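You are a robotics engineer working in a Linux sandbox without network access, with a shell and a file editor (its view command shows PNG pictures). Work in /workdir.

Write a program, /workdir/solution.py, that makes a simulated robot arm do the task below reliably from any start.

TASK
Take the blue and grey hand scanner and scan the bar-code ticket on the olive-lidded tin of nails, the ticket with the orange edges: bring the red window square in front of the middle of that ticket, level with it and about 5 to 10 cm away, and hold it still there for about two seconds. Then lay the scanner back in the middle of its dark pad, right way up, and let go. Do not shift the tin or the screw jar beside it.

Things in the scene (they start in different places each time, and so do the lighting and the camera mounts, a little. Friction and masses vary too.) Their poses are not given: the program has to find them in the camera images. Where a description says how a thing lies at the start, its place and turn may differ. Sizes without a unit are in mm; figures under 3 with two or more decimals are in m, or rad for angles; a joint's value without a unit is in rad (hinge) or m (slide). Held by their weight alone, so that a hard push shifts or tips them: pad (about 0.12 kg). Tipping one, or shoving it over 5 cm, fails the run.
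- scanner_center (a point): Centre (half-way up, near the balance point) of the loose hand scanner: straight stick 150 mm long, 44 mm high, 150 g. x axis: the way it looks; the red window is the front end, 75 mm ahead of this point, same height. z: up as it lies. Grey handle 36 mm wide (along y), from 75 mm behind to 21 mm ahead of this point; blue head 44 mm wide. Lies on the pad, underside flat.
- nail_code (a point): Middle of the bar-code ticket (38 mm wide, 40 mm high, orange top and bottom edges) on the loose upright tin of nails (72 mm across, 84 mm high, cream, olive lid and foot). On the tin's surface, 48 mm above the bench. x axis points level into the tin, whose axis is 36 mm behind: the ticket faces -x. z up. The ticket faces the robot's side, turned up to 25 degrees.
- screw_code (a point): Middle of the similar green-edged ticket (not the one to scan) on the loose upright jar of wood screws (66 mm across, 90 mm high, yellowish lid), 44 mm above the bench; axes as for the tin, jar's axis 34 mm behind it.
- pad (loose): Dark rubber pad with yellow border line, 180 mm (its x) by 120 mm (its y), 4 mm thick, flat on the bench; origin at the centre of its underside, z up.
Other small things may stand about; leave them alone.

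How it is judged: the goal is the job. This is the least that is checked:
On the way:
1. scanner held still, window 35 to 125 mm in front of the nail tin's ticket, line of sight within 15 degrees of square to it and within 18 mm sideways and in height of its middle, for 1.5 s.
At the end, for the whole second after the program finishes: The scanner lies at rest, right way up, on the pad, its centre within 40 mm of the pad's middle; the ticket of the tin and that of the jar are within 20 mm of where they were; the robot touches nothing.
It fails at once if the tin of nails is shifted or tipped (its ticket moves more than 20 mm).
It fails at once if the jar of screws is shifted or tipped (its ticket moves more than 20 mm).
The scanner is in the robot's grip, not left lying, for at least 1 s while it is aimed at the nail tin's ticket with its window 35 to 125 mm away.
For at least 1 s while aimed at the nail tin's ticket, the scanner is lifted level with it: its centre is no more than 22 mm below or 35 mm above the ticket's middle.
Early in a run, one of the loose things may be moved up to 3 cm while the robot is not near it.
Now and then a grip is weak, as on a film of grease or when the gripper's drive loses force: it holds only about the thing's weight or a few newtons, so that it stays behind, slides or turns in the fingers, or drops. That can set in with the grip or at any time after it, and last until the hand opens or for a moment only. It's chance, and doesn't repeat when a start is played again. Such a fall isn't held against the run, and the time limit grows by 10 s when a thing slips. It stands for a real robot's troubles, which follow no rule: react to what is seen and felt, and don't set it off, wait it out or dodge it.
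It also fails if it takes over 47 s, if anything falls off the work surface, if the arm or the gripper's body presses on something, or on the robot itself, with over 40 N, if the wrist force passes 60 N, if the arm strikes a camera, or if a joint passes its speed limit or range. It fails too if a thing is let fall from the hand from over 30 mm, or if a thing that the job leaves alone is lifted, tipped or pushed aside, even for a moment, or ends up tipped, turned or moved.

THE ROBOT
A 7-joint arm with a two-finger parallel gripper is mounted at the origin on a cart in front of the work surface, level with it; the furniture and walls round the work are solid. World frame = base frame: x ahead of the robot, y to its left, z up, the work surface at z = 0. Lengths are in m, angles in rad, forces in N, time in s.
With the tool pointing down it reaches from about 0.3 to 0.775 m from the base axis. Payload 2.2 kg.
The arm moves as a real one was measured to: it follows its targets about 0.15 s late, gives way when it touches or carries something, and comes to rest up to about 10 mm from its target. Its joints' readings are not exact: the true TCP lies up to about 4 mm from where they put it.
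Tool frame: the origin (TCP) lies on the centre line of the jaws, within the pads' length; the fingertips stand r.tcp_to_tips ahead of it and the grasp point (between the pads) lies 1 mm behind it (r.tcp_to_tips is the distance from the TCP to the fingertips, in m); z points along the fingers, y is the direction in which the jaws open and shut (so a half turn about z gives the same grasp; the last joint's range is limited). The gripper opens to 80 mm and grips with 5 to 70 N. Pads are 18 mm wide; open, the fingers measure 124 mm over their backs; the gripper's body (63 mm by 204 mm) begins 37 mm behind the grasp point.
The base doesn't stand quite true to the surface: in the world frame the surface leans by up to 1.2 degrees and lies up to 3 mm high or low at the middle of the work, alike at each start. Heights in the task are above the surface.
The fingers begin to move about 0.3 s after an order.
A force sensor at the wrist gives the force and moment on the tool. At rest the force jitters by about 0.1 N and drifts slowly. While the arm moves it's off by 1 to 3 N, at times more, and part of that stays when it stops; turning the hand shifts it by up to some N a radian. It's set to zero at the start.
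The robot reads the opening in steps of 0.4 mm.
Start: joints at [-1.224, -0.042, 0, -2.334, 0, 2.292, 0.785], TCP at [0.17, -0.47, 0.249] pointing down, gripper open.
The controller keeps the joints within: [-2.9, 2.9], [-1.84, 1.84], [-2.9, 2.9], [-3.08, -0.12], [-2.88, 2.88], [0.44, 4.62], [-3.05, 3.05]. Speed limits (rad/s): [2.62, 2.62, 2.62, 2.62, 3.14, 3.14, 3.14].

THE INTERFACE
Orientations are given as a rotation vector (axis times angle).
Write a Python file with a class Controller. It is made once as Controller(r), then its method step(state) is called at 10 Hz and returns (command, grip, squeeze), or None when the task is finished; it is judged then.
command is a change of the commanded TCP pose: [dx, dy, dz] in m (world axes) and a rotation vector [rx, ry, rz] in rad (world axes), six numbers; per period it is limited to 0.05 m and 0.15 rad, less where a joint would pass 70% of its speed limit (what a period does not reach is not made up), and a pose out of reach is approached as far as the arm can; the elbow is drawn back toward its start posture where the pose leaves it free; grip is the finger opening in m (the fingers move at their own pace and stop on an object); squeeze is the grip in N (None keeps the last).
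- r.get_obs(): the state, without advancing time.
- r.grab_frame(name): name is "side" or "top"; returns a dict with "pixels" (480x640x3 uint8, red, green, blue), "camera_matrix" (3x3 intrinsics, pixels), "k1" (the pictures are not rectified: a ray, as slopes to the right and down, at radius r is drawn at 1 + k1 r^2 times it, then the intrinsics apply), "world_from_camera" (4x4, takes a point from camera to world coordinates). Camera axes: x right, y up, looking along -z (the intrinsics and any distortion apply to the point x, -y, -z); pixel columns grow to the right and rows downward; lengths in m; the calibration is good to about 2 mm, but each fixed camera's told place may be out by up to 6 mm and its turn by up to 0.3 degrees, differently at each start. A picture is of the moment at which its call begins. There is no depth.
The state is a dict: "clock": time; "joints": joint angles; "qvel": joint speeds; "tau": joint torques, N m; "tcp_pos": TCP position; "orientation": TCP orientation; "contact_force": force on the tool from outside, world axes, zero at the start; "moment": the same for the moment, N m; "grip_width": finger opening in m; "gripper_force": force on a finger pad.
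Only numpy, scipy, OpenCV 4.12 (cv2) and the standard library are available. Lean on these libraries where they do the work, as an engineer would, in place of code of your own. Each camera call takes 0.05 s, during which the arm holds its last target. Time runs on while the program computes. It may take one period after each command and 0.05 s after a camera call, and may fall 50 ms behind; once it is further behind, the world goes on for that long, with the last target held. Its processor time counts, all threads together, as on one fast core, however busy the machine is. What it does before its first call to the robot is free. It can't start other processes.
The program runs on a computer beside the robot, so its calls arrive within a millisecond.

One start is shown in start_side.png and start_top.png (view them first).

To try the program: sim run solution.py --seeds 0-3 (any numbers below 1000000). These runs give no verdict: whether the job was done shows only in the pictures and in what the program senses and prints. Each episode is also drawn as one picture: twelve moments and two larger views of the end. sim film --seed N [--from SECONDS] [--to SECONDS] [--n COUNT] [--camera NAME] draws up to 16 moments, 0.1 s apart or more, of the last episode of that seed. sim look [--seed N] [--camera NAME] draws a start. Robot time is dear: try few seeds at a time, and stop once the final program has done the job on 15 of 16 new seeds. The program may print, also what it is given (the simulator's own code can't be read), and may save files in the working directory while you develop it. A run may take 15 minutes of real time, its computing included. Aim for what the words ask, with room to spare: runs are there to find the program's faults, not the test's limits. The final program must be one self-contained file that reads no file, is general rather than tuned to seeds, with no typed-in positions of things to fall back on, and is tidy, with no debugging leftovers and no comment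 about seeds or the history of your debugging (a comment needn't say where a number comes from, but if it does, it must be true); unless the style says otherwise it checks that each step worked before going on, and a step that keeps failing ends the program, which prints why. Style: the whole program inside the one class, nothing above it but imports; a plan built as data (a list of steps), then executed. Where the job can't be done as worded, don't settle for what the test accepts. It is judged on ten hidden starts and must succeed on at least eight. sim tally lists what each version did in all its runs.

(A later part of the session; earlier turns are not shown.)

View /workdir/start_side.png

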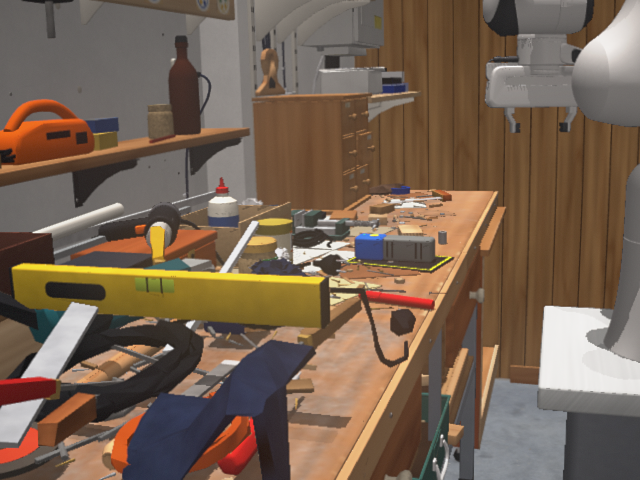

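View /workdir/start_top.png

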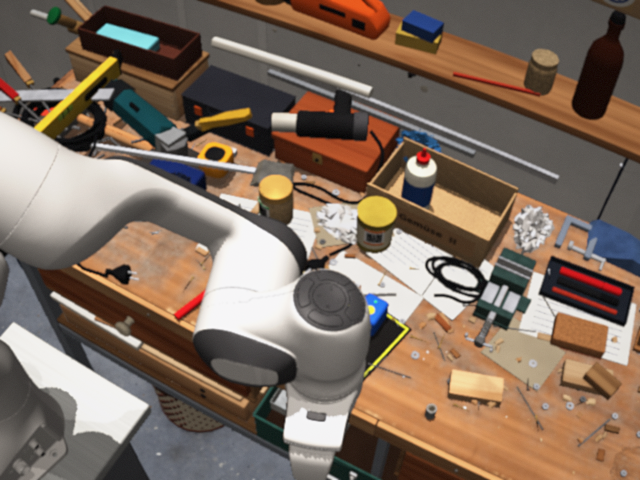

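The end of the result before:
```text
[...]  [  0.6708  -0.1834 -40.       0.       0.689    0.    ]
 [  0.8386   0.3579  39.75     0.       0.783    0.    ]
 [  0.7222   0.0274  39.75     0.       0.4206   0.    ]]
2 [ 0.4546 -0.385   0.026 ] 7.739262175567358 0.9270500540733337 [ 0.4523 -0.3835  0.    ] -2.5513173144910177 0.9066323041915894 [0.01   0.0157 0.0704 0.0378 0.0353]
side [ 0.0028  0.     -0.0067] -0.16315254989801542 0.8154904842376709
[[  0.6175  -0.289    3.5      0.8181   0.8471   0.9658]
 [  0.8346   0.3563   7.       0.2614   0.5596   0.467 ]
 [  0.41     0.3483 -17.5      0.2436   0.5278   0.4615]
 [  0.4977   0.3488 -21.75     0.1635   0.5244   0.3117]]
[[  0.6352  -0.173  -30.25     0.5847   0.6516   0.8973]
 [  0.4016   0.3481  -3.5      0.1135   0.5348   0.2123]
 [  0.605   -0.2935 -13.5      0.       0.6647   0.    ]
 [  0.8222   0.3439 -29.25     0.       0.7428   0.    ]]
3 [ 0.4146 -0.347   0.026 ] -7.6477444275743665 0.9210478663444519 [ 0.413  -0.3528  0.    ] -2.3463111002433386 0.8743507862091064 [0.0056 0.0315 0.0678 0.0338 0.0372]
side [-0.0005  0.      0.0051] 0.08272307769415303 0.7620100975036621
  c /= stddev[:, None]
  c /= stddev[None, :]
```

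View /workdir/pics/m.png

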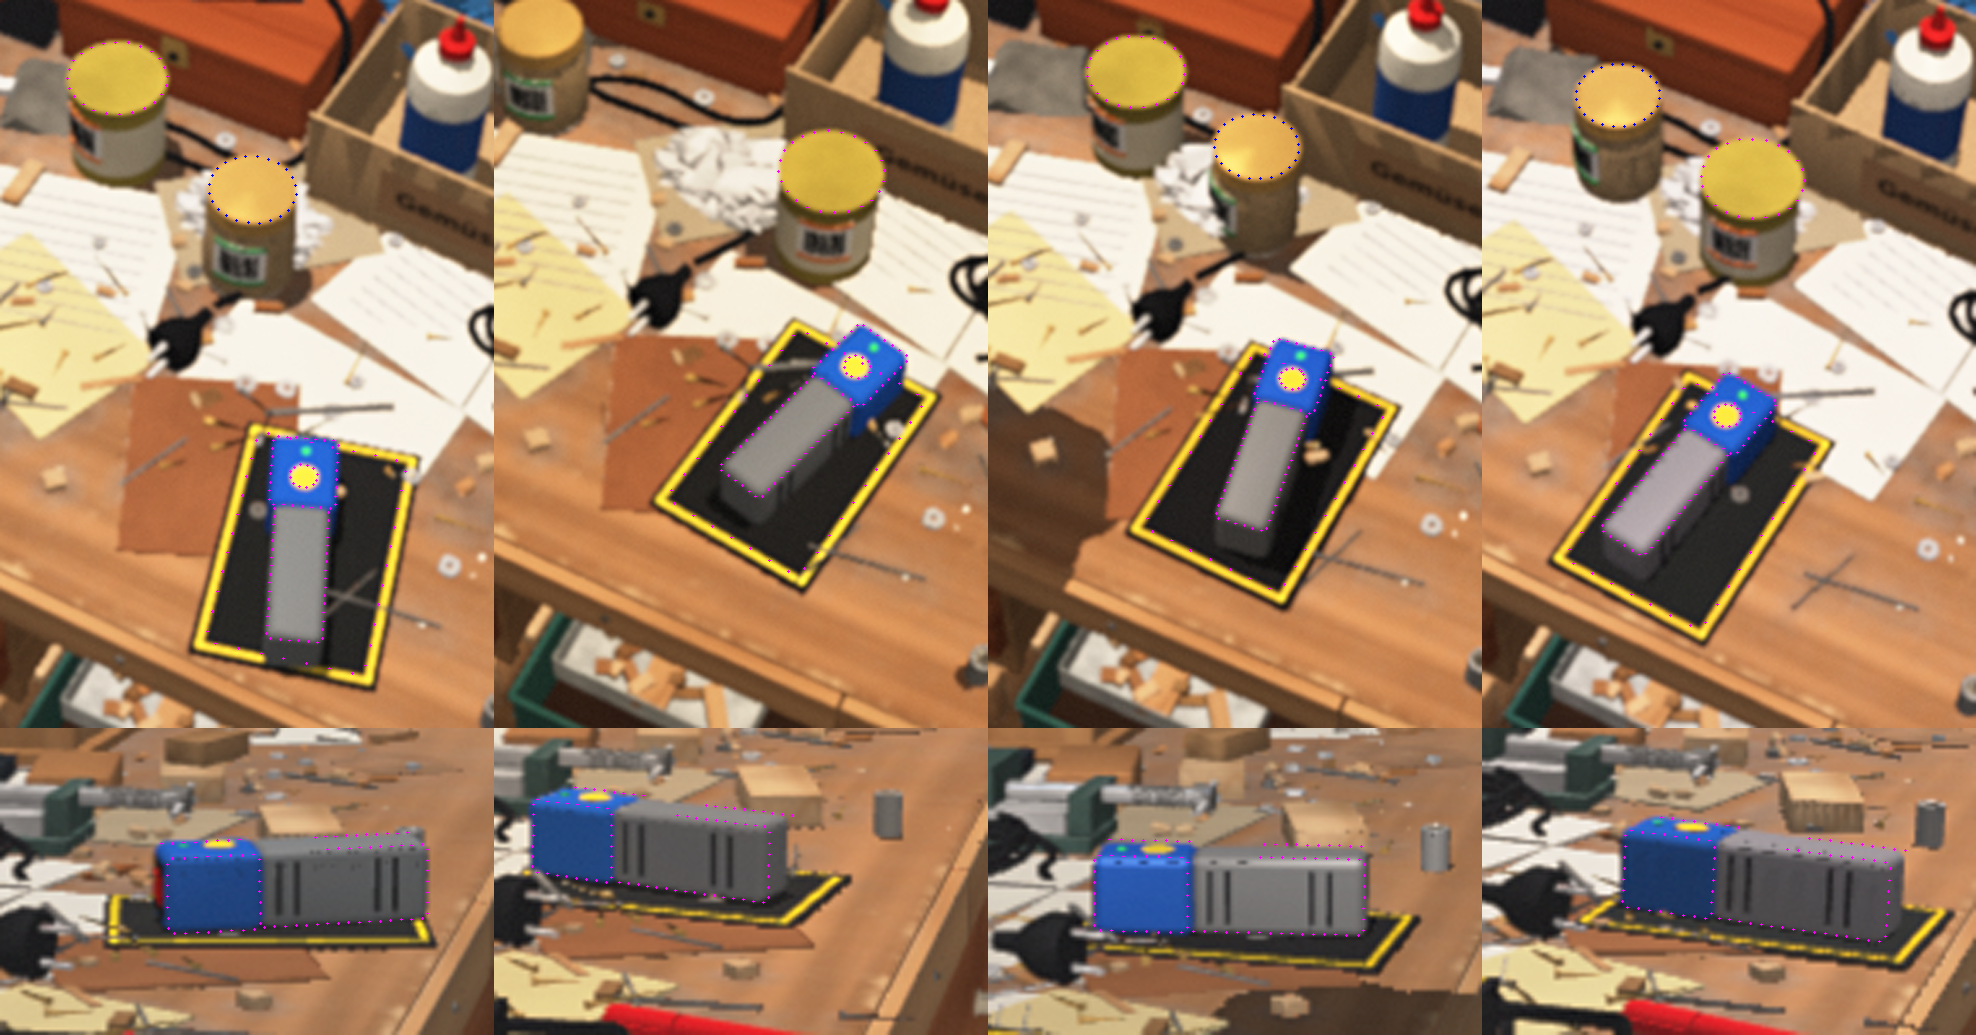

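```bash
cd /workdir; cat > solution.py <<'E'
import itertools

import cv2
import numpy as np
from scipy.optimize import minimize
from scipy.spatial.transform import Rotation


class Controller:
    """Scan the nail tin's ticket with the hand scanner, then lay the scanner back on its pad.

    Poses are 4x4 matrices in the world frame. The hand's pose is the tool frame turned over,
    so that, like the scanner's, it has x ahead and z up.
    """

    PERIOD = 0.1

    PAD_THICKNESS = 0.004
    SCANNER_HALF = np.array([0.075, 0.022, 0.022])
    HANDLE_WIDTH = 0.036
    BUTTON = np.array([0.043, 0.0, 0.022])
    LYING_HEIGHT = PAD_THICKNESS + SCANNER_HALF[2]
    TIN = dict(lid_radius=0.036, height=0.084, radius=0.036, ticket_z=0.048, edges="orange")
    JAR = dict(lid_radius=0.030, height=0.090, radius=0.033, ticket_z=0.044, edges="green")

    LOOKOUT = (0.40, 0.04, 0.22)  # the arm hides nothing from the top camera here
    HOVER_HEIGHT = 0.10
    CARRY_HEIGHT = 0.06  # low, so that a dropped scanner lands right way up
    STANDOFFS = (0.075, 0.082, 0.09)
    HOLD_TIME = 2.3
    OPEN, SQUEEZE = 0.08, 45.0
    FAST, CARRY = 0.35, 0.18
    MAX_FAILURES = 4

    def __init__(self, r):
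        self.r = r
        self.state = None
        self.target = None
        self.grip = self.OPEN
        self.scanner = self.pad = self.tin = self.jar = None
        self.in_hand = None
        self.side_bias = np.zeros(3)
        self.grasp_back = 0.002
        self.scanned = False

        # Steps run in order; a failed step names the one to go on from.
        self.plan = [
            dict(name="survey", do=self.survey, on_failure="survey"),
            dict(name="hover", do=self.hover, on_failure="survey"),
            dict(name="grasp", do=self.grasp, on_failure="let go"),
            dict(name="lift", do=self.lift, on_failure="carry back"),
            dict(name="stage", do=self.stage, on_failure="carry back", until_scanned=True),
            dict(name="aim", do=self.aim, on_failure="carry back", until_scanned=True),
            dict(name="scan", do=self.scan, on_failure="carry back", until_scanned=True),
            dict(name="carry back", do=self.carry_back, on_failure="let go"),
            dict(name="set down", do=self.set_down, on_failure="let go"),
            dict(name="let go", do=self.let_go, on_failure="let go"),
            dict(name="inspect", do=self.inspect, on_failure="survey"),
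        ]
        self.commands = self.execute()

    def step(self, state):
        self.state = state
        command = next(self.commands, None)
        return None if command is None else (command, self.grip, self.SQUEEZE)

    def execute(self):
        """Each step yields motion commands and returns None, or the reason why it failed."""
        self.target = self.hand()
        names = [step["name"] for step in self.plan]
        failures = dict.fromkeys(names, 0)
        index = 0
        while index < len(self.plan):
            step = self.plan[index]
            index += 1
            if step.get("until_scanned") and self.scanned:
                continue
            trouble = yield from step["do"]()
            if trouble:
                print(f"{self.state['clock']:.1f} s, {step['name']}: {trouble}")
                failures[step["name"]] += 1
                if failures[step["name"]] >= self.MAX_FAILURES:
                    print(f"Giving up: '{step['name']}' keeps failing ({trouble}).")
                    return
                index = names.index(step["on_failure"])
        print(f"Done at {self.state['clock']:.1f} s: ticket scanned, scanner back on its pad.")

    # ------------------------------------------------------------------ steps

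    def survey(self):
        """With the arm out of the way, find the scanner, the pad, the tin and the jar."""
        yield from self.move(self.pose(self.LOOKOUT), self.FAST)
        yield from self.wait(0.2)
        top = self.picture("top")
        scanner, score = self.find_scanner(top)
        if score < 0.7:
            return "no scanner lying right way up in sight"
        self.scanner = scanner
        near = self.pose([*scanner[:2, 3], 0], self.yaw_of(scanner)) if self.pad is None else self.pad
        pad, score = self.find_pad(top, near)
        if score < 0.65:
            return "pad not found"
        self.pad = pad
        return self.update_pots(top)

    def hover(self):
        """Come above the scanner and make sure that it still lies where it was seen."""
        before, _ = self.fit_from_side(self.picture("side"), self.scanner)
        above = self.grasp_pose(self.HOVER_HEIGHT)
        yield from self.move(above, self.FAST)
        yield from self.settle(0.003)
        self.picture("top")
        after, _ = self.fit_from_side(self.picture("side"), self.scanner)
        print("hover", after[:3, 3] - before[:3, 3], _)
        if np.linalg.norm(after[:3, 3] - before[:3, 3]) > 0.003:
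            return "the scanner has moved"

    def grasp(self):
        force = self.state["contact_force"][2]
        if not (yield from self.move(self.grasp_pose(self.scanner[2, 3]), 0.1,
                                     stop=lambda: self.state["contact_force"][2] - force > 10)):
            return "the fingers ran into something"
        yield from self.settle(0.002)
        yield from self.work_fingers(0.0)
        width = self.state["grip_width"]
        if abs(width - self.HANDLE_WIDTH) > 0.004:
            if width > self.HANDLE_WIDTH:
                self.grasp_back += 0.006
            return f"the fingers stopped at {width * 1000:.0f} mm, not on the handle"
        if self.grip_is_weak():
            return "the grip is weak"
        hand = self.hand()
        self.in_hand = self.pose([self.grasp_back, 0, self.scanner[2, 3] - hand[2, 3]])
        expected = hand @ self.in_hand
        self.picture("top")
        seen, score = self.fit_from_side(self.picture("side"), expected)
        self.side_bias = seen[:3, 3] - expected[:3, 3]
        print("grasp", self.side_bias, score)

    def lift(self):
        yield from self.carry(self.pose([*self.scanner[:2, 3], self.CARRY_HEIGHT], self.yaw_of(self.scanner)))
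        yield from self.wait(0.2)
        return self.check_hold()

    def stage(self):
        """Wait short of the pots, where the top camera sees the tin, and look at it afresh."""
        lane = self.lane()
        yield from self.carry(self.pose([lane, self.tin[1, 3] + 0.13, self.CARRY_HEIGHT]))
        yield from self.wait(0.2)
        trouble = self.check_hold()
        if trouble:
            return trouble
        top = self.picture("top")
        pad, score = self.find_pad(top, self.pad)
        print("pad", pad[:3, 3] - self.pad[:3, 3], score)
        if score > 0.65:
            self.pad = pad
        return self.update_pots(top)

    def aim(self):
        yield from self.carry(self.scan_pose())
        yield from self.settle(0.002)
        self.picture("top")
        return self.check_hold()

    def scan(self):
        start = self.state["clock"]
        while self.state["clock"] - start < self.HOLD_TIME:
            yield from self.wait(0.4)
            trouble = self.check_hold()
            if trouble:
                return trouble
        self.picture("top")
        self.scanned = True

    def carry_back(self):
        if self.holding():
            yield from self.carry(self.pose([*self.pad[:2, 3], self.CARRY_HEIGHT - 0.01], self.yaw_of(self.pad)))
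            yield from self.settle(0.004)
            self.check_hold()
        if not self.holding():
            return "the scanner is out of the hand"

    def set_down(self):
        def lying(gap):
            return self.pose([*self.pad[:2, 3], self.LYING_HEIGHT + gap], self.yaw_of(self.pad)) @ np.linalg.inv(self.in_hand)

        yield from self.move(lying(0.01), 0.08)
        yield from self.wait(0.2)
        force = self.state["contact_force"][2]
        for gap in np.arange(0.008, -0.016, -0.002):
            if self.state["contact_force"][2] - force > 4:
                return None
            yield self.advance(lying(gap))
        return "the pad was not felt"

    def let_go(self):
        yield from self.work_fingers(self.OPEN)
        if self.state["grip_width"] < 0.06:
            return "the fingers do not open"
        self.in_hand = None
        yield from self.move(self.pose([*self.target[:2, 3], self.HOVER_HEIGHT + 0.02], self.yaw_of(self.target)), 0.2)

    def inspect(self):
        if not self.scanned:
            return "the ticket is still to be scanned"
        trouble = yield from self.survey()
        if trouble:
            return trouble
        offset = np.linalg.norm(self.scanner[:2, 3] - self.pad[:2, 3])
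        print("offset", offset)
        if offset > 0.015:
            return f"the scanner lies {offset * 1000:.0f} mm from the pad's middle"

    # ------------------------------------------------------------------ geometry of the job

    def grasp_pose(self, height):
        return self.pose([*self.scanner[:2, 3], height], self.yaw_of(self.scanner)) @ self.pose([-self.grasp_back, 0, 0])

    def lane(self):
        return min(self.tin[0, 3], self.jar[0, 3]) - 0.19

    def scan_pose(self):
        """Square to the ticket, at the first standoff that leaves room beside the jar."""
        for standoff in self.STANDOFFS:
            pose = self.tin @ self.pose([-self.TIN["radius"] - standoff - self.SCANNER_HALF[0], 0, self.TIN["ticket_z"]])
            if self.clearance(pose) > 0.025:
                break
        print("clear", standoff, self.clearance(pose))
        return pose

    def clearance(self, scanner):
        """Gap in plan between the scanner at this pose and the nearer pot."""
        gaps = []
        for pose, pot in ((self.tin, self.TIN), (self.jar, self.JAR)):
            axis = np.linalg.solve(scanner, pose[:, 3])[:2]
            gaps.append(np.linalg.norm(np.maximum(np.abs(axis) - self.SCANNER_HALF[:2], 0)) - pot["radius"])
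        return min(gaps)

    @staticmethod
    def pose(position, yaw=0.0):
        pose = np.eye(4)
        pose[:3, :3] = Rotation.from_euler("z", yaw).as_matrix()
        pose[:3, 3] = position
        return pose

    @staticmethod
    def yaw_of(pose):
        return np.arctan2(pose[1, 0], pose[0, 0])

    @staticmethod
    def difference(start, end):
        """Shift and rotation vector, in world axes, from one pose to another."""
        turn = Rotation.from_matrix(end[:3, :3] @ start[:3, :3].T)
        return np.r_[end[:3, 3] - start[:3, 3], turn.as_rotvec()]

    # ------------------------------------------------------------------ arm and gripper

    def hand(self):
        pose = self.pose(self.state["tcp_pos"])
        pose[:3, :3] = Rotation.from_rotvec(self.state["orientation"]).as_matrix() * [1, -1, -1]
        return pose

    def advance(self, pose):
        command = self.difference(self.target, pose)
        self.target = pose
        return command

    def wait(self, seconds):
        for _ in range(round(seconds / self.PERIOD)):
            yield np.zeros(6)

    def move(self, goal, speed, stop=lambda: False):
        """Smooth straight move of the hand at this mean speed; False if it was stopped."""
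        start = self.target
        change = self.difference(start, goal)
        duration = max(np.linalg.norm(change[:3]) / speed + 0.2, np.linalg.norm(change[3:]) / 0.7)
        for time in np.linspace(0, 1, int(np.ceil(duration / self.PERIOD)) + 1)[1:]:
            if stop():
                return False
            share = time * time * (3 - 2 * time)
            pose = self.pose(start[:3, 3] + share * change[:3])
            pose[:3, :3] = Rotation.from_rotvec(share * change[3:]).as_matrix() @ start[:3, :3]
            yield self.advance(pose)
        return True

    def carry(self, scanner_goal):
        return self.move(scanner_goal @ np.linalg.inv(self.in_hand), self.CARRY, stop=lambda: not self.holding())

    def settle(self, tolerance):
        """Trim the command until the measured hand rests at its target."""
        for _ in range(4):
            yield from self.wait(0.3)
            error = self.difference(self.hand(), self.target)
            print("  settle", self.state["clock"], error)
            if np.linalg.norm(error[:3]) < tolerance and np.linalg.norm(error[3:]) < 0.015:
                return
            yield 0.8 * error
        yield from self.wait(0.2)

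    def work_fingers(self, opening):
        self.grip = opening
        yield from self.wait(0.5)
        for _ in range(20):
            width = self.state["grip_width"]
            yield from self.wait(self.PERIOD)
            if abs(self.state["grip_width"] - width) < 0.0005:
                return

    def holding(self):
        return self.in_hand is not None and self.state["grip_width"] > self.HANDLE_WIDTH - 0.008

    def grip_is_weak(self):
        return self.state["gripper_force"] < 0.3 * self.SQUEEZE

    def check_hold(self):
        """Why the scanner is no longer held as it was, if so; a slip is taken into its pose in the hand."""
        if not self.holding():
            return "the scanner slipped out of the fingers"
        self.state = self.r.get_obs()
        expected = self.hand() @ self.in_hand
        expected[:3, 3] += self.side_bias
        seen, score = self.fit_from_side(self.picture("side"), expected)
        slip = np.linalg.solve(expected, seen)
        pitch = np.arcsin(slip[0, 2])
        print("  hold", round(self.state["clock"], 1), slip[:3, 3], round(np.degrees(pitch), 1), round(score, 2), self.state["gripper_force"], self.state["grip_width"])
        if score < 0.5:
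            return None
        if abs(slip[0, 3]) > 0.012 or abs(slip[2, 3]) > 0.007 or abs(pitch) > 0.07:
            self.in_hand = self.in_hand @ slip
            return "the scanner slipped in the fingers"

    # ------------------------------------------------------------------ finding things

    def update_pots(self, top):
        tin, tin_score = self.find_pot(top, self.TIN)
        jar, jar_score = self.find_pot(top, self.JAR)
        print("pots", tin[:2, 3], np.degrees(self.yaw_of(tin)), tin_score, jar[:2, 3], jar_score)
        if tin_score < 0.55:
            return "tin with the orange ticket not found"
        self.tin = tin
        if jar_score > 0.15:
            self.jar = jar
        if self.jar is None:
            return "screw jar not found"

    def find_scanner(self, top):
        """Start from the yellow button on the blue head, then turn the model about it."""
        model = self.scanner_from_above()
        button = (top["yellow"] > 0.6) & (cv2.blur(top["blue"], (17, 17)) > 0.3)
        _, _, stats, centres = cv2.connectedComponentsWithStats(button.astype(np.uint8))
        found = []
        for centre in centres[1:][stats[1:, cv2.CC_STAT_AREA] > 25]:
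            point = self.back_project(top, centre, self.LYING_HEIGHT + self.BUTTON[2])
            turns = np.array([self.pose(point, yaw) for yaw in np.radians(np.arange(0, 360, 4))]) @ self.pose(-self.BUTTON)
            guess = turns[np.argmax(self.agreement(top, model, turns))]
            found.append(self.fit(top, model, guess, x=(0.004, 0.002), y=(0.004, 0.002), yaw=(0.06, 0.03)))
        return max(found, key=lambda match: match[1], default=(None, 0.0))

    def fit_from_side(self, side, guess):
        """The ways in which the scanner can slip between the fingers all show in the side camera."""
        facing = np.sign(np.linalg.solve(guess, side["world_from_camera"][:, 3])[1])
        return self.fit(side, self.scanner_from_beside(facing), guess, x=(0.021, 0.003), z=(0.027, 0.003), pitch=(0.48, 0.06))

    def find_pad(self, top, near):
        return self.fit(top, self.pad_model(), near, x=(0.048, 0.006), y=(0.048, 0.006), yaw=(0.6, 0.075))

    def find_pot(self, top, pot):
        """The tin or the jar: pose on the bench under its axis, with x pointing into its ticket."""
        cell = 0.004
        xs, ys = np.arange(0.3, 0.82, cell), np.arange(-0.6, 0.3, cell)
        places = self.grid(xs, ys, [pot["height"]]).reshape(len(xs), len(ys), 3)
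        plan_view = self.sample(top["amber"], self.project(top, places))
        reach = np.hypot(*np.mgrid[-13:14, -13:14]) * cell / pot["lid_radius"]
        disc, rim = reach < 0.95, (reach > 1.1) & (reach < 1.4)
        response = cv2.filter2D(plan_view, -1, disc / disc.sum() - 0.6 * rim / rim.sum())
        peaks = np.argwhere(response == cv2.dilate(response, np.ones((15, 15))))
        found = []
        for row, column in peaks[np.argsort(-response[tuple(peaks.T)])[:5]]:
            guess = self.pose([xs[row], ys[column], 0])
            lid, lid_score = self.fit(top, self.lid_model(pot), guess, x=(0.008, 0.002), y=(0.008, 0.002))
            yaw, ticket_score = self.find_ticket(top, pot, lid[:3, 3])
            found.append((self.pose(lid[:3, 3], yaw), lid_score * ticket_score))
        return max(found, key=lambda match: match[1])

    def find_ticket(self, top, pot, foot):
        """Unwrap the visible side of a pot and slide dark bars between coloured edges along it."""
        view = foot - top["world_from_camera"][:3, 3]
        around = np.arctan2(view[1], view[0]) + np.radians(np.arange(-68, 69))
        yaws = np.radians(np.arange(-40, 40, 0.25))
        away = np.abs(around - yaws[:, None]) * pot["radius"]

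        def band(cue, low, high):
            angle, z = np.meshgrid(around, pot["ticket_z"] + np.linspace(low, high, 6))
            points = foot + np.stack([-pot["radius"] * np.cos(angle), -pot["radius"] * np.sin(angle), z], axis=-1)
            return self.sample(top[cue], self.project(top, points))

        def correlation(profile, half_width):
            template = np.clip((half_width - away) / 0.003 + 0.5, 0, 1)
            template, profile = template - template.mean(axis=1, keepdims=True), profile - profile.mean()
            return template @ profile / (np.linalg.norm(template, axis=1) * np.linalg.norm(profile) + 1e-9)

        brightness = band("tone", -0.006, 0.008).mean(axis=(0, 2))
        edges = (band(pot["edges"], -0.020, -0.013).max(axis=0) + band(pot["edges"], 0.015, 0.022).max(axis=0)) / 2
        match = (correlation(-brightness, 0.014) + correlation(edges, 0.019)) / 2
        best = np.argmax(match)
        colour = edges[np.argsort(away[best])[:30]].mean()
        return yaws[best], match[best] * min(1.0, colour / 0.5)

    # ------------------------------------------------------------------ models and their fit
    # A model holds short pieces of outline ("edges") and, per colour cue, points of that colour.

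    def scanner_from_above(self):
        z = 0.021
        head = self.line([0.021, -0.021, z], [0.072, -0.021, z], [0.072, 0.021, z], [0.021, 0.021, z], [0.021, -0.021, z])
        handle = self.line([0.021, 0.017, z], [-0.074, 0.017, z], [-0.074, -0.017, z], [0.021, -0.017, z])
        return dict(edges=np.concatenate([head, handle, self.ring(self.BUTTON, 0.009, 12)]),
                    blue=self.grid([0.027, 0.045, 0.066], [-0.015, 0.015], [z]),
                    yellow=self.ring(self.BUTTON, 0.004, 4)[:, 0],
                    grey=self.grid(np.linspace(-0.066, 0.014, 6), [-0.009, 0.009], [z]))

    def scanner_from_beside(self, facing):
        z, head, handle = 0.021, 0.021 * facing, 0.017 * facing
        edges = [self.line([0.021, head, -z], [0.072, head, -z], [0.072, head, z], [0.021, head, z], [0.021, head, -z]),
                 self.line([0.021, handle, -z], [-0.074, handle, -z], [-0.074, handle, z], [-0.015, handle, z]),
                 self.line([0.021, -head, z], [0.072, -head, z]),
                 self.line([-0.074, -handle, z], [-0.015, -handle, z])]
        return dict(edges=np.concatenate(edges),
                    blue=self.grid([0.027, 0.046, 0.066], [head], [-0.015, 0, 0.015]),
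                    grey=self.grid([-0.068, -0.036, -0.025], [handle], [-0.014, 0, 0.014]))

    def pad_model(self):
        def border(inset):
            x, y, z = 0.090 - inset, 0.060 - inset, self.PAD_THICKNESS
            return self.line([x, y, z], [-x, y, z], [-x, -y, z], [x, -y, z], [x, y, z], spacing=0.02)

        return dict(edges=border(0.009), yellow=border(0.006)[:, 0], dark=border(0.016)[:, 0])

    def lid_model(self, pot):
        centre, radius = [0, 0, pot["height"]], pot["lid_radius"]
        return dict(edges=self.ring(centre, radius, 24), amber=self.ring(centre, 0.8 * radius, 10)[:, 0])

    @staticmethod
    def line(*corners, spacing=0.006):
        pieces = []
        for a, b in itertools.pairwise(np.array(corners)):
            cuts = np.linspace(a, b, max(2, round(np.linalg.norm(b - a) / spacing)) + 1)
            pieces.append(np.stack([cuts[:-1], cuts[1:]], axis=1))
        return np.concatenate(pieces)

    @staticmethod
    def ring(centre, radius, count):
        angle = np.linspace(0, 2 * np.pi, count + 1)
        cuts = np.add(centre, radius * np.column_stack([np.cos(angle), np.sin(angle), 0 * angle]))
        return np.stack([cuts[:-1], cuts[1:]], axis=1)

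    @staticmethod
    def grid(*axes):
        return np.stack(np.meshgrid(*axes, indexing="ij"), axis=-1).reshape(-1, len(axes))

    def agreement(self, frame, model, poses):
        """How well the model shows in the frame at each pose, from 0 to 1."""
        turn, shift = poses[:, :3, :3].transpose(0, 2, 1), poses[:, None, :3, 3]
        pixels = {name: self.project(frame, points.reshape(-1, 3) @ turn + shift) for name, points in model.items()}
        ends = pixels.pop("edges")
        middle, along = (ends[:, 0::2] + ends[:, 1::2]) / 2, ends[:, 1::2] - ends[:, 0::2]
        across = along[..., ::-1] * [1, -1] / (np.hypot(along[..., :1], along[..., 1:]) + 1e-9)
        jump = self.sample(frame["tone"], middle + across) - self.sample(frame["tone"], middle - across)
        outline = np.tanh(np.linalg.norm(jump, axis=-1) / 0.25).mean(axis=1)
        colours = np.mean([self.sample(frame[cue], places).mean(axis=1) for cue, places in pixels.items()], axis=0)
        return (outline + colours) / 2

    def fit(self, frame, model, guess, **search):
        """Best pose near the guess, and its agreement. Each keyword frees one of the
        guess's own axes and gives its (range, step)."""
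        free = [("x", "y", "z", "roll", "pitch", "yaw").index(axis) for axis in search]
        steps = np.array([step for _, step in search.values()])
        counts = [round(span / step) for span, step in search.values()]

        def poses(values):
            offsets = np.zeros((len(values), 6))
            offsets[:, free] = values * steps
            local = np.tile(np.eye(4), (len(values), 1, 1))
            local[:, :3, :3] = Rotation.from_rotvec(offsets[:, 3:]).as_matrix()
            local[:, :3, 3] = offsets[:, :3]
            return guess @ local

        coarse = self.grid(*[np.arange(-count, count + 1) for count in counts])
        start = coarse[np.argmax(self.agreement(frame, model, poses(coarse)))]
        simplex = start + 0.6 * np.eye(len(free) + 1, len(free))
        best = minimize(lambda values: -self.agreement(frame, model, poses(values[None]))[0], start, method="Nelder-Mead",
                        options=dict(initial_simplex=simplex, xatol=0.04, fatol=1e-3, maxfev=120))
        return poses(best.x[None])[0], -best.fun

    # ------------------------------------------------------------------ cameras

    def picture(self, camera):
        return self.add_cues(self.r.grab_frame(camera))

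    @staticmethod
    def add_cues(frame):
        """Colour cues from 0 to 1, mostly ratios so that they stand changes of light."""
        def ramp(value, zero, one):
            return np.clip((value - zero) / (one - zero), 0, 1)

        rgb = frame["pixels"].astype(np.float32)
        red, green, blue = cv2.split(rgb)
        high, low = cv2.max(cv2.max(red, green), blue), cv2.min(cv2.min(red, green), blue)
        level = high + 15
        return dict(frame,
                    tone=cv2.sqrt(cv2.GaussianBlur(rgb, (0, 0), 0.6) / 255),
                    blue=ramp((blue - cv2.max(red, 0.8 * green)) / level, 0.1, 0.4) * ramp(blue, 45, 75),
                    yellow=ramp((2 * green - red - blue) / level, 0, 0.35) * ramp(cv2.min(red, green), 60, 100),
                    amber=ramp((green - blue) / level, 0.22, 0.34) * ramp(green, 70, 110),
                    grey=ramp((high - low) / level, 0.24, 0.12) * ramp(high, 220, 190) * ramp(high, 35, 60),
                    dark=ramp(high, 95, 45),
                    orange=ramp((red - green) / level, 0, 0.4),
                    green=ramp((green - red) / level, 0, 0.2))

    @staticmethod
    def project(frame, points):
        camera, matrix = frame["world_from_camera"], frame["camera_matrix"]
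        local = (points - camera[:3, 3]) @ camera[:3, :3]
        slopes = local[..., :2] / local[..., 2:] * [-1, 1]
        slopes *= 1 + frame["k1"] * (slopes[..., :1] ** 2 + slopes[..., 1:] ** 2)
        return slopes * matrix.diagonal()[:2] + matrix[:2, 2]

    @staticmethod
    def back_project(frame, pixel, height):
        camera = frame["world_from_camera"]
        distortion = np.array([frame["k1"], 0, 0, 0])
        right, down = cv2.undistortPoints(np.float64([[pixel]]), frame["camera_matrix"], distortion).ravel()
        ray = camera[:3, :3] @ [right, -down, -1]
        return camera[:3, 3] + ray * (height - camera[2, 3]) / ray[2]

    @staticmethod
    def sample(image, pixels):
        return cv2.remap(image, pixels.astype(np.float32), None, cv2.INTER_LINEAR)
E
cat > dev/tail.py <<'E'

import pickle, glob
np.set_printoptions(precision=4,suppress=True,linewidth=160)
Base=Controller
class Controller(Base):
    def __init__(s,r):
        super().__init__(r); s.rec=[]; s.log=[]; s.id=len(glob.glob('/workdir/data/r*.pkl'))
    def picture(s,c):
        import sys
        f=s.r.grab_frame(c); fr=sys._getframe(1); who=fr.f_code.co_name+'<'+fr.f_back.f_code.co_name
        s.rec.append(dict(cam=c,who=who,f=f,st=s.state,hand=s.hand(),in_hand=s.in_hand,bias=s.side_bias,tin=s.tin,jar=s.jar,pad=s.pad,scanner=s.scanner))
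        return s.add_cues(f)
    def step(s,st):
        out=super().step(st); s.log.append((st,s.target,s.grip))
        if out is None or (st['clock']>46 and len(s.log)%20==0):
            pickle.dump((s.rec,s.log),open('/workdir/data/r%03d.pkl'%s.id,'wb')); print('rec',s.id)
        return out
E
cat > dev/run.sh <<'E'
cd /workdir; cat solution.py dev/tail.py > dev/rec.py; for i in "$@"; do sim run dev/rec.py --seeds $i; done
E
bash dev/run.sh 0 1
```

```text
seed 0: stopped at 47.00 s: out of time (47.0 s, 1.73 s of it while the program computed)
  peaks (forces smoothed over 0.04 s; joint_speed as a share of its limit): {'wrist_N': 5.17, 'joint_speed': 0.38}
  printed:
    pots [ 0.6667 -0.1458] -22.5 0.8918889505938117 [ 0.6143 -0.2786] 0.7004078585247456
      settle 4.2333 [0.0018 0.0006 0.0001 0.0249 0.0013 0.0105]
      settle 4.6333 [ 0.001  -0.0001 -0.0016  0.0078 -0.0022  0.0006]
    hover [-0.0001 -0.      0.0008] 0.8043366074562073
      settle 6.15 [ 0.003  -0.0036 -0.0028 -0.0208 -0.0234 -0.0002]
      settle 6.55 [ 0.0003 -0.0005 -0.0013 -0.0078 -0.0067  0.0009]
    grasp [-0.0031 -0.0012 -0.0093] 0.7950994372367859
      hold 8.2 [0.0003 0.     0.0008] 0.4 0.79 44.71910297870636 0.035910000000000004
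      hold 11.0 [-0.0066 -0.      0.0048] 5.9 0.52 44.71943020820618 0.035910000000000004
    11.0 s, stage: the scanner slipped in the fingers
      settle 13.9667 [-0.0002  0.0017  0.0017  0.0237  0.0119  0.0004]
      settle 14.3667 [-0.0006  0.0008  0.0006  0.0069  0.0025 -0.0002]
      hold 14.4 [ 0.0062 -0.     -0.0042] -5.5 0.79 44.71900284290314 0.035910000000000004
    17.6 s, inspect: the ticket is still to be scanned
    pots [ 0.6667 -0.1458] -22.5 0.8923872393051594 [ 0.6142 -0.2788] 0.703211447247834
      settle 21.5833 [-0.0018  0.0015  0.0007  0.0063  0.0093  0.0039]
    hover [ 0.0001  0.     -0.0005] 0.804391622543335
      settle 23.075 [ 0.0003 -0.0027 -0.0018 -0.0259 -0.0076  0.0071]
      settle 23.475 [-0.0015 -0.0003 -0.0012 -0.014   0.0019  0.0046]
    grasp [-0.0047 -0.001  -0.0093] 0.7937651872634888
      hold 25.2 [ 0.     -0.      0.0004] 0.5 0.8 44.6444571018219 0.035910000000000004
      hold 28.0 [-0.0071  0.      0.0034] 8.1 0.53 44.64357376098633 0.035910000000000004
    28.0 s, stage: the scanner slipped in the fingers
      settle 30.925 [-0.0001  0.0025  0.0019  0.0255  0.0074 -0.0027]
      settle 31.325 [-0.0009  0.001   0.0011  0.0073  0.0016 -0.0011]
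      hold 31.3 [ 0.0074  0.     -0.003 ] -7.3 0.79 44.644158482551575 0.035910000000000004
    34.6 s, inspect: the ticket is still to be scanned
    pots [ 0.6667 -0.1458] -22.0 0.8918829861384013 [ 0.6142 -0.2788] 0.701736803992087
      settle 38.525 [-0.0019  0.0016  0.0007  0.0069  0.0094  0.0035]
    hover [-0.0001 -0.     -0.0004] 0.8012117743492126
      settle 40.05 [ 0.0001 -0.0026 -0.0019 -0.0253 -0.0075  0.0066]
      settle 40.45 [-0.0016 -0.0002 -0.0012 -0.0138  0.0019  0.0046]
    grasp [-0.0047 -0.0011 -0.0091] 0.7902280688285828
      hold 42.1 [0.0003 0.     0.0001] 0.8 0.8 44.64654207229614 0.035910000000000004
      hold 44.9 [-0.007   0.      0.0031] 8.1 0.53 44.645989537239075 0.035910000000000004
    44.9 s, stage: the scanner slipped in the fingers
    rec 0
seed 0 drawn, picture: /workdir/pics/film_6_0.png
1 run
seed 1: ran (23.93 s, 1.08 s of it while the program computed)
  peaks (forces smoothed over 0.04 s; joint_speed as a share of its limit): {'wrist_N': 4.6, 'joint_speed': 0.34}
  printed:
    pots [ 0.619  -0.3405] 19.75 0.8696400379951476 [ 0.6428 -0.1029] 0.8485387696904267
      settle 4.2583 [ 0.0026  0.0011 -0.0002  0.0238  0.0047  0.007 ]
      settle 4.6583 [ 0.0008 -0.0011 -0.0023  0.0103 -0.0037  0.0025]
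    hover [-0.0001  0.      0.    ] 0.7801606059074402
      settle 6.1583 [ 0.0032 -0.0035 -0.0026 -0.0141 -0.0292  0.0017]
      settle 6.5583 [ 0.0008 -0.0002 -0.0012 -0.0045 -0.0102 -0.0003]
    grasp [ 0.005  -0.0014  0.0002] 0.7601363062858582
      hold 8.2 [-0.0007 -0.      0.0004] 0.1 0.77 44.73198115825653 0.035910000000000004
      hold 9.8 [0.0017 0.     0.0013] -1.4 0.77 44.73257124423981 0.035910000000000004
    pad [-0.0008  0.0003  0.    ] 0.9469976425170898
    pots [ 0.619  -0.3405] 19.75 0.87120626605335 [0.7129 0.0261] 0.002578263466415645
    clear 0.075 0.07500000000000001
      settle 11.675 [-0.0027  0.0004  0.0018 -0.0091  0.0251  0.0151]
      settle 12.075 [-0.0023 -0.0005  0.0016 -0.0122  0.0148  0.003 ]
      settle 12.475 [-0.0013  0.      0.0019 -0.0058  0.0055 -0.0047]
      settle 12.875 [-0.0008  0.0009  0.0019 -0.0005  0.0005 -0.0066]
      hold 13.2 [ 0.0038 -0.     -0.0001] -1.2 0.79 44.73224937915802 0.035910000000000004
      hold 13.8 [ 0.0039 -0.     -0.0001] -1.4 0.79 44.73150193691254 0.035910000000000004
      hold 14.3 [ 0.004  -0.     -0.0002] -1.4 0.79 44.73217964172363 0.035910000000000004
      hold 14.8 [ 0.0039  0.     -0.0002] -1.3 0.79 44.73143398761749 0.035910000000000004
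      hold 15.3 [ 0.0039 -0.     -0.0003] -1.2 0.79 44.73211884498596 0.035910000000000004
      hold 15.7 [ 0.0039  0.     -0.0004] -0.9 0.78 44.73281800746918 0.035910000000000004
      settle 16.9417 [ 0.0016  0.0021  0.0002  0.0045 -0.0141 -0.0383]
      settle 17.3417 [ 0.0015  0.002   0.0002  0.0021 -0.0115 -0.0031]
      hold 17.3 [0.001  0.     0.0001] -0.6 0.78 44.732147455215454 0.035910000000000004
    pots [ 0.6188 -0.3406] 19.75 0.8706601658885836 [ 0.6428 -0.1027] 0.8479237078938071
    offset 0.010936629610669218
    Done at 22.5 s: ticket scanned, scanner back on its pad.
    rec 1
seed 1 drawn, picture: /workdir/pics/film_7_1.png
1 run
```

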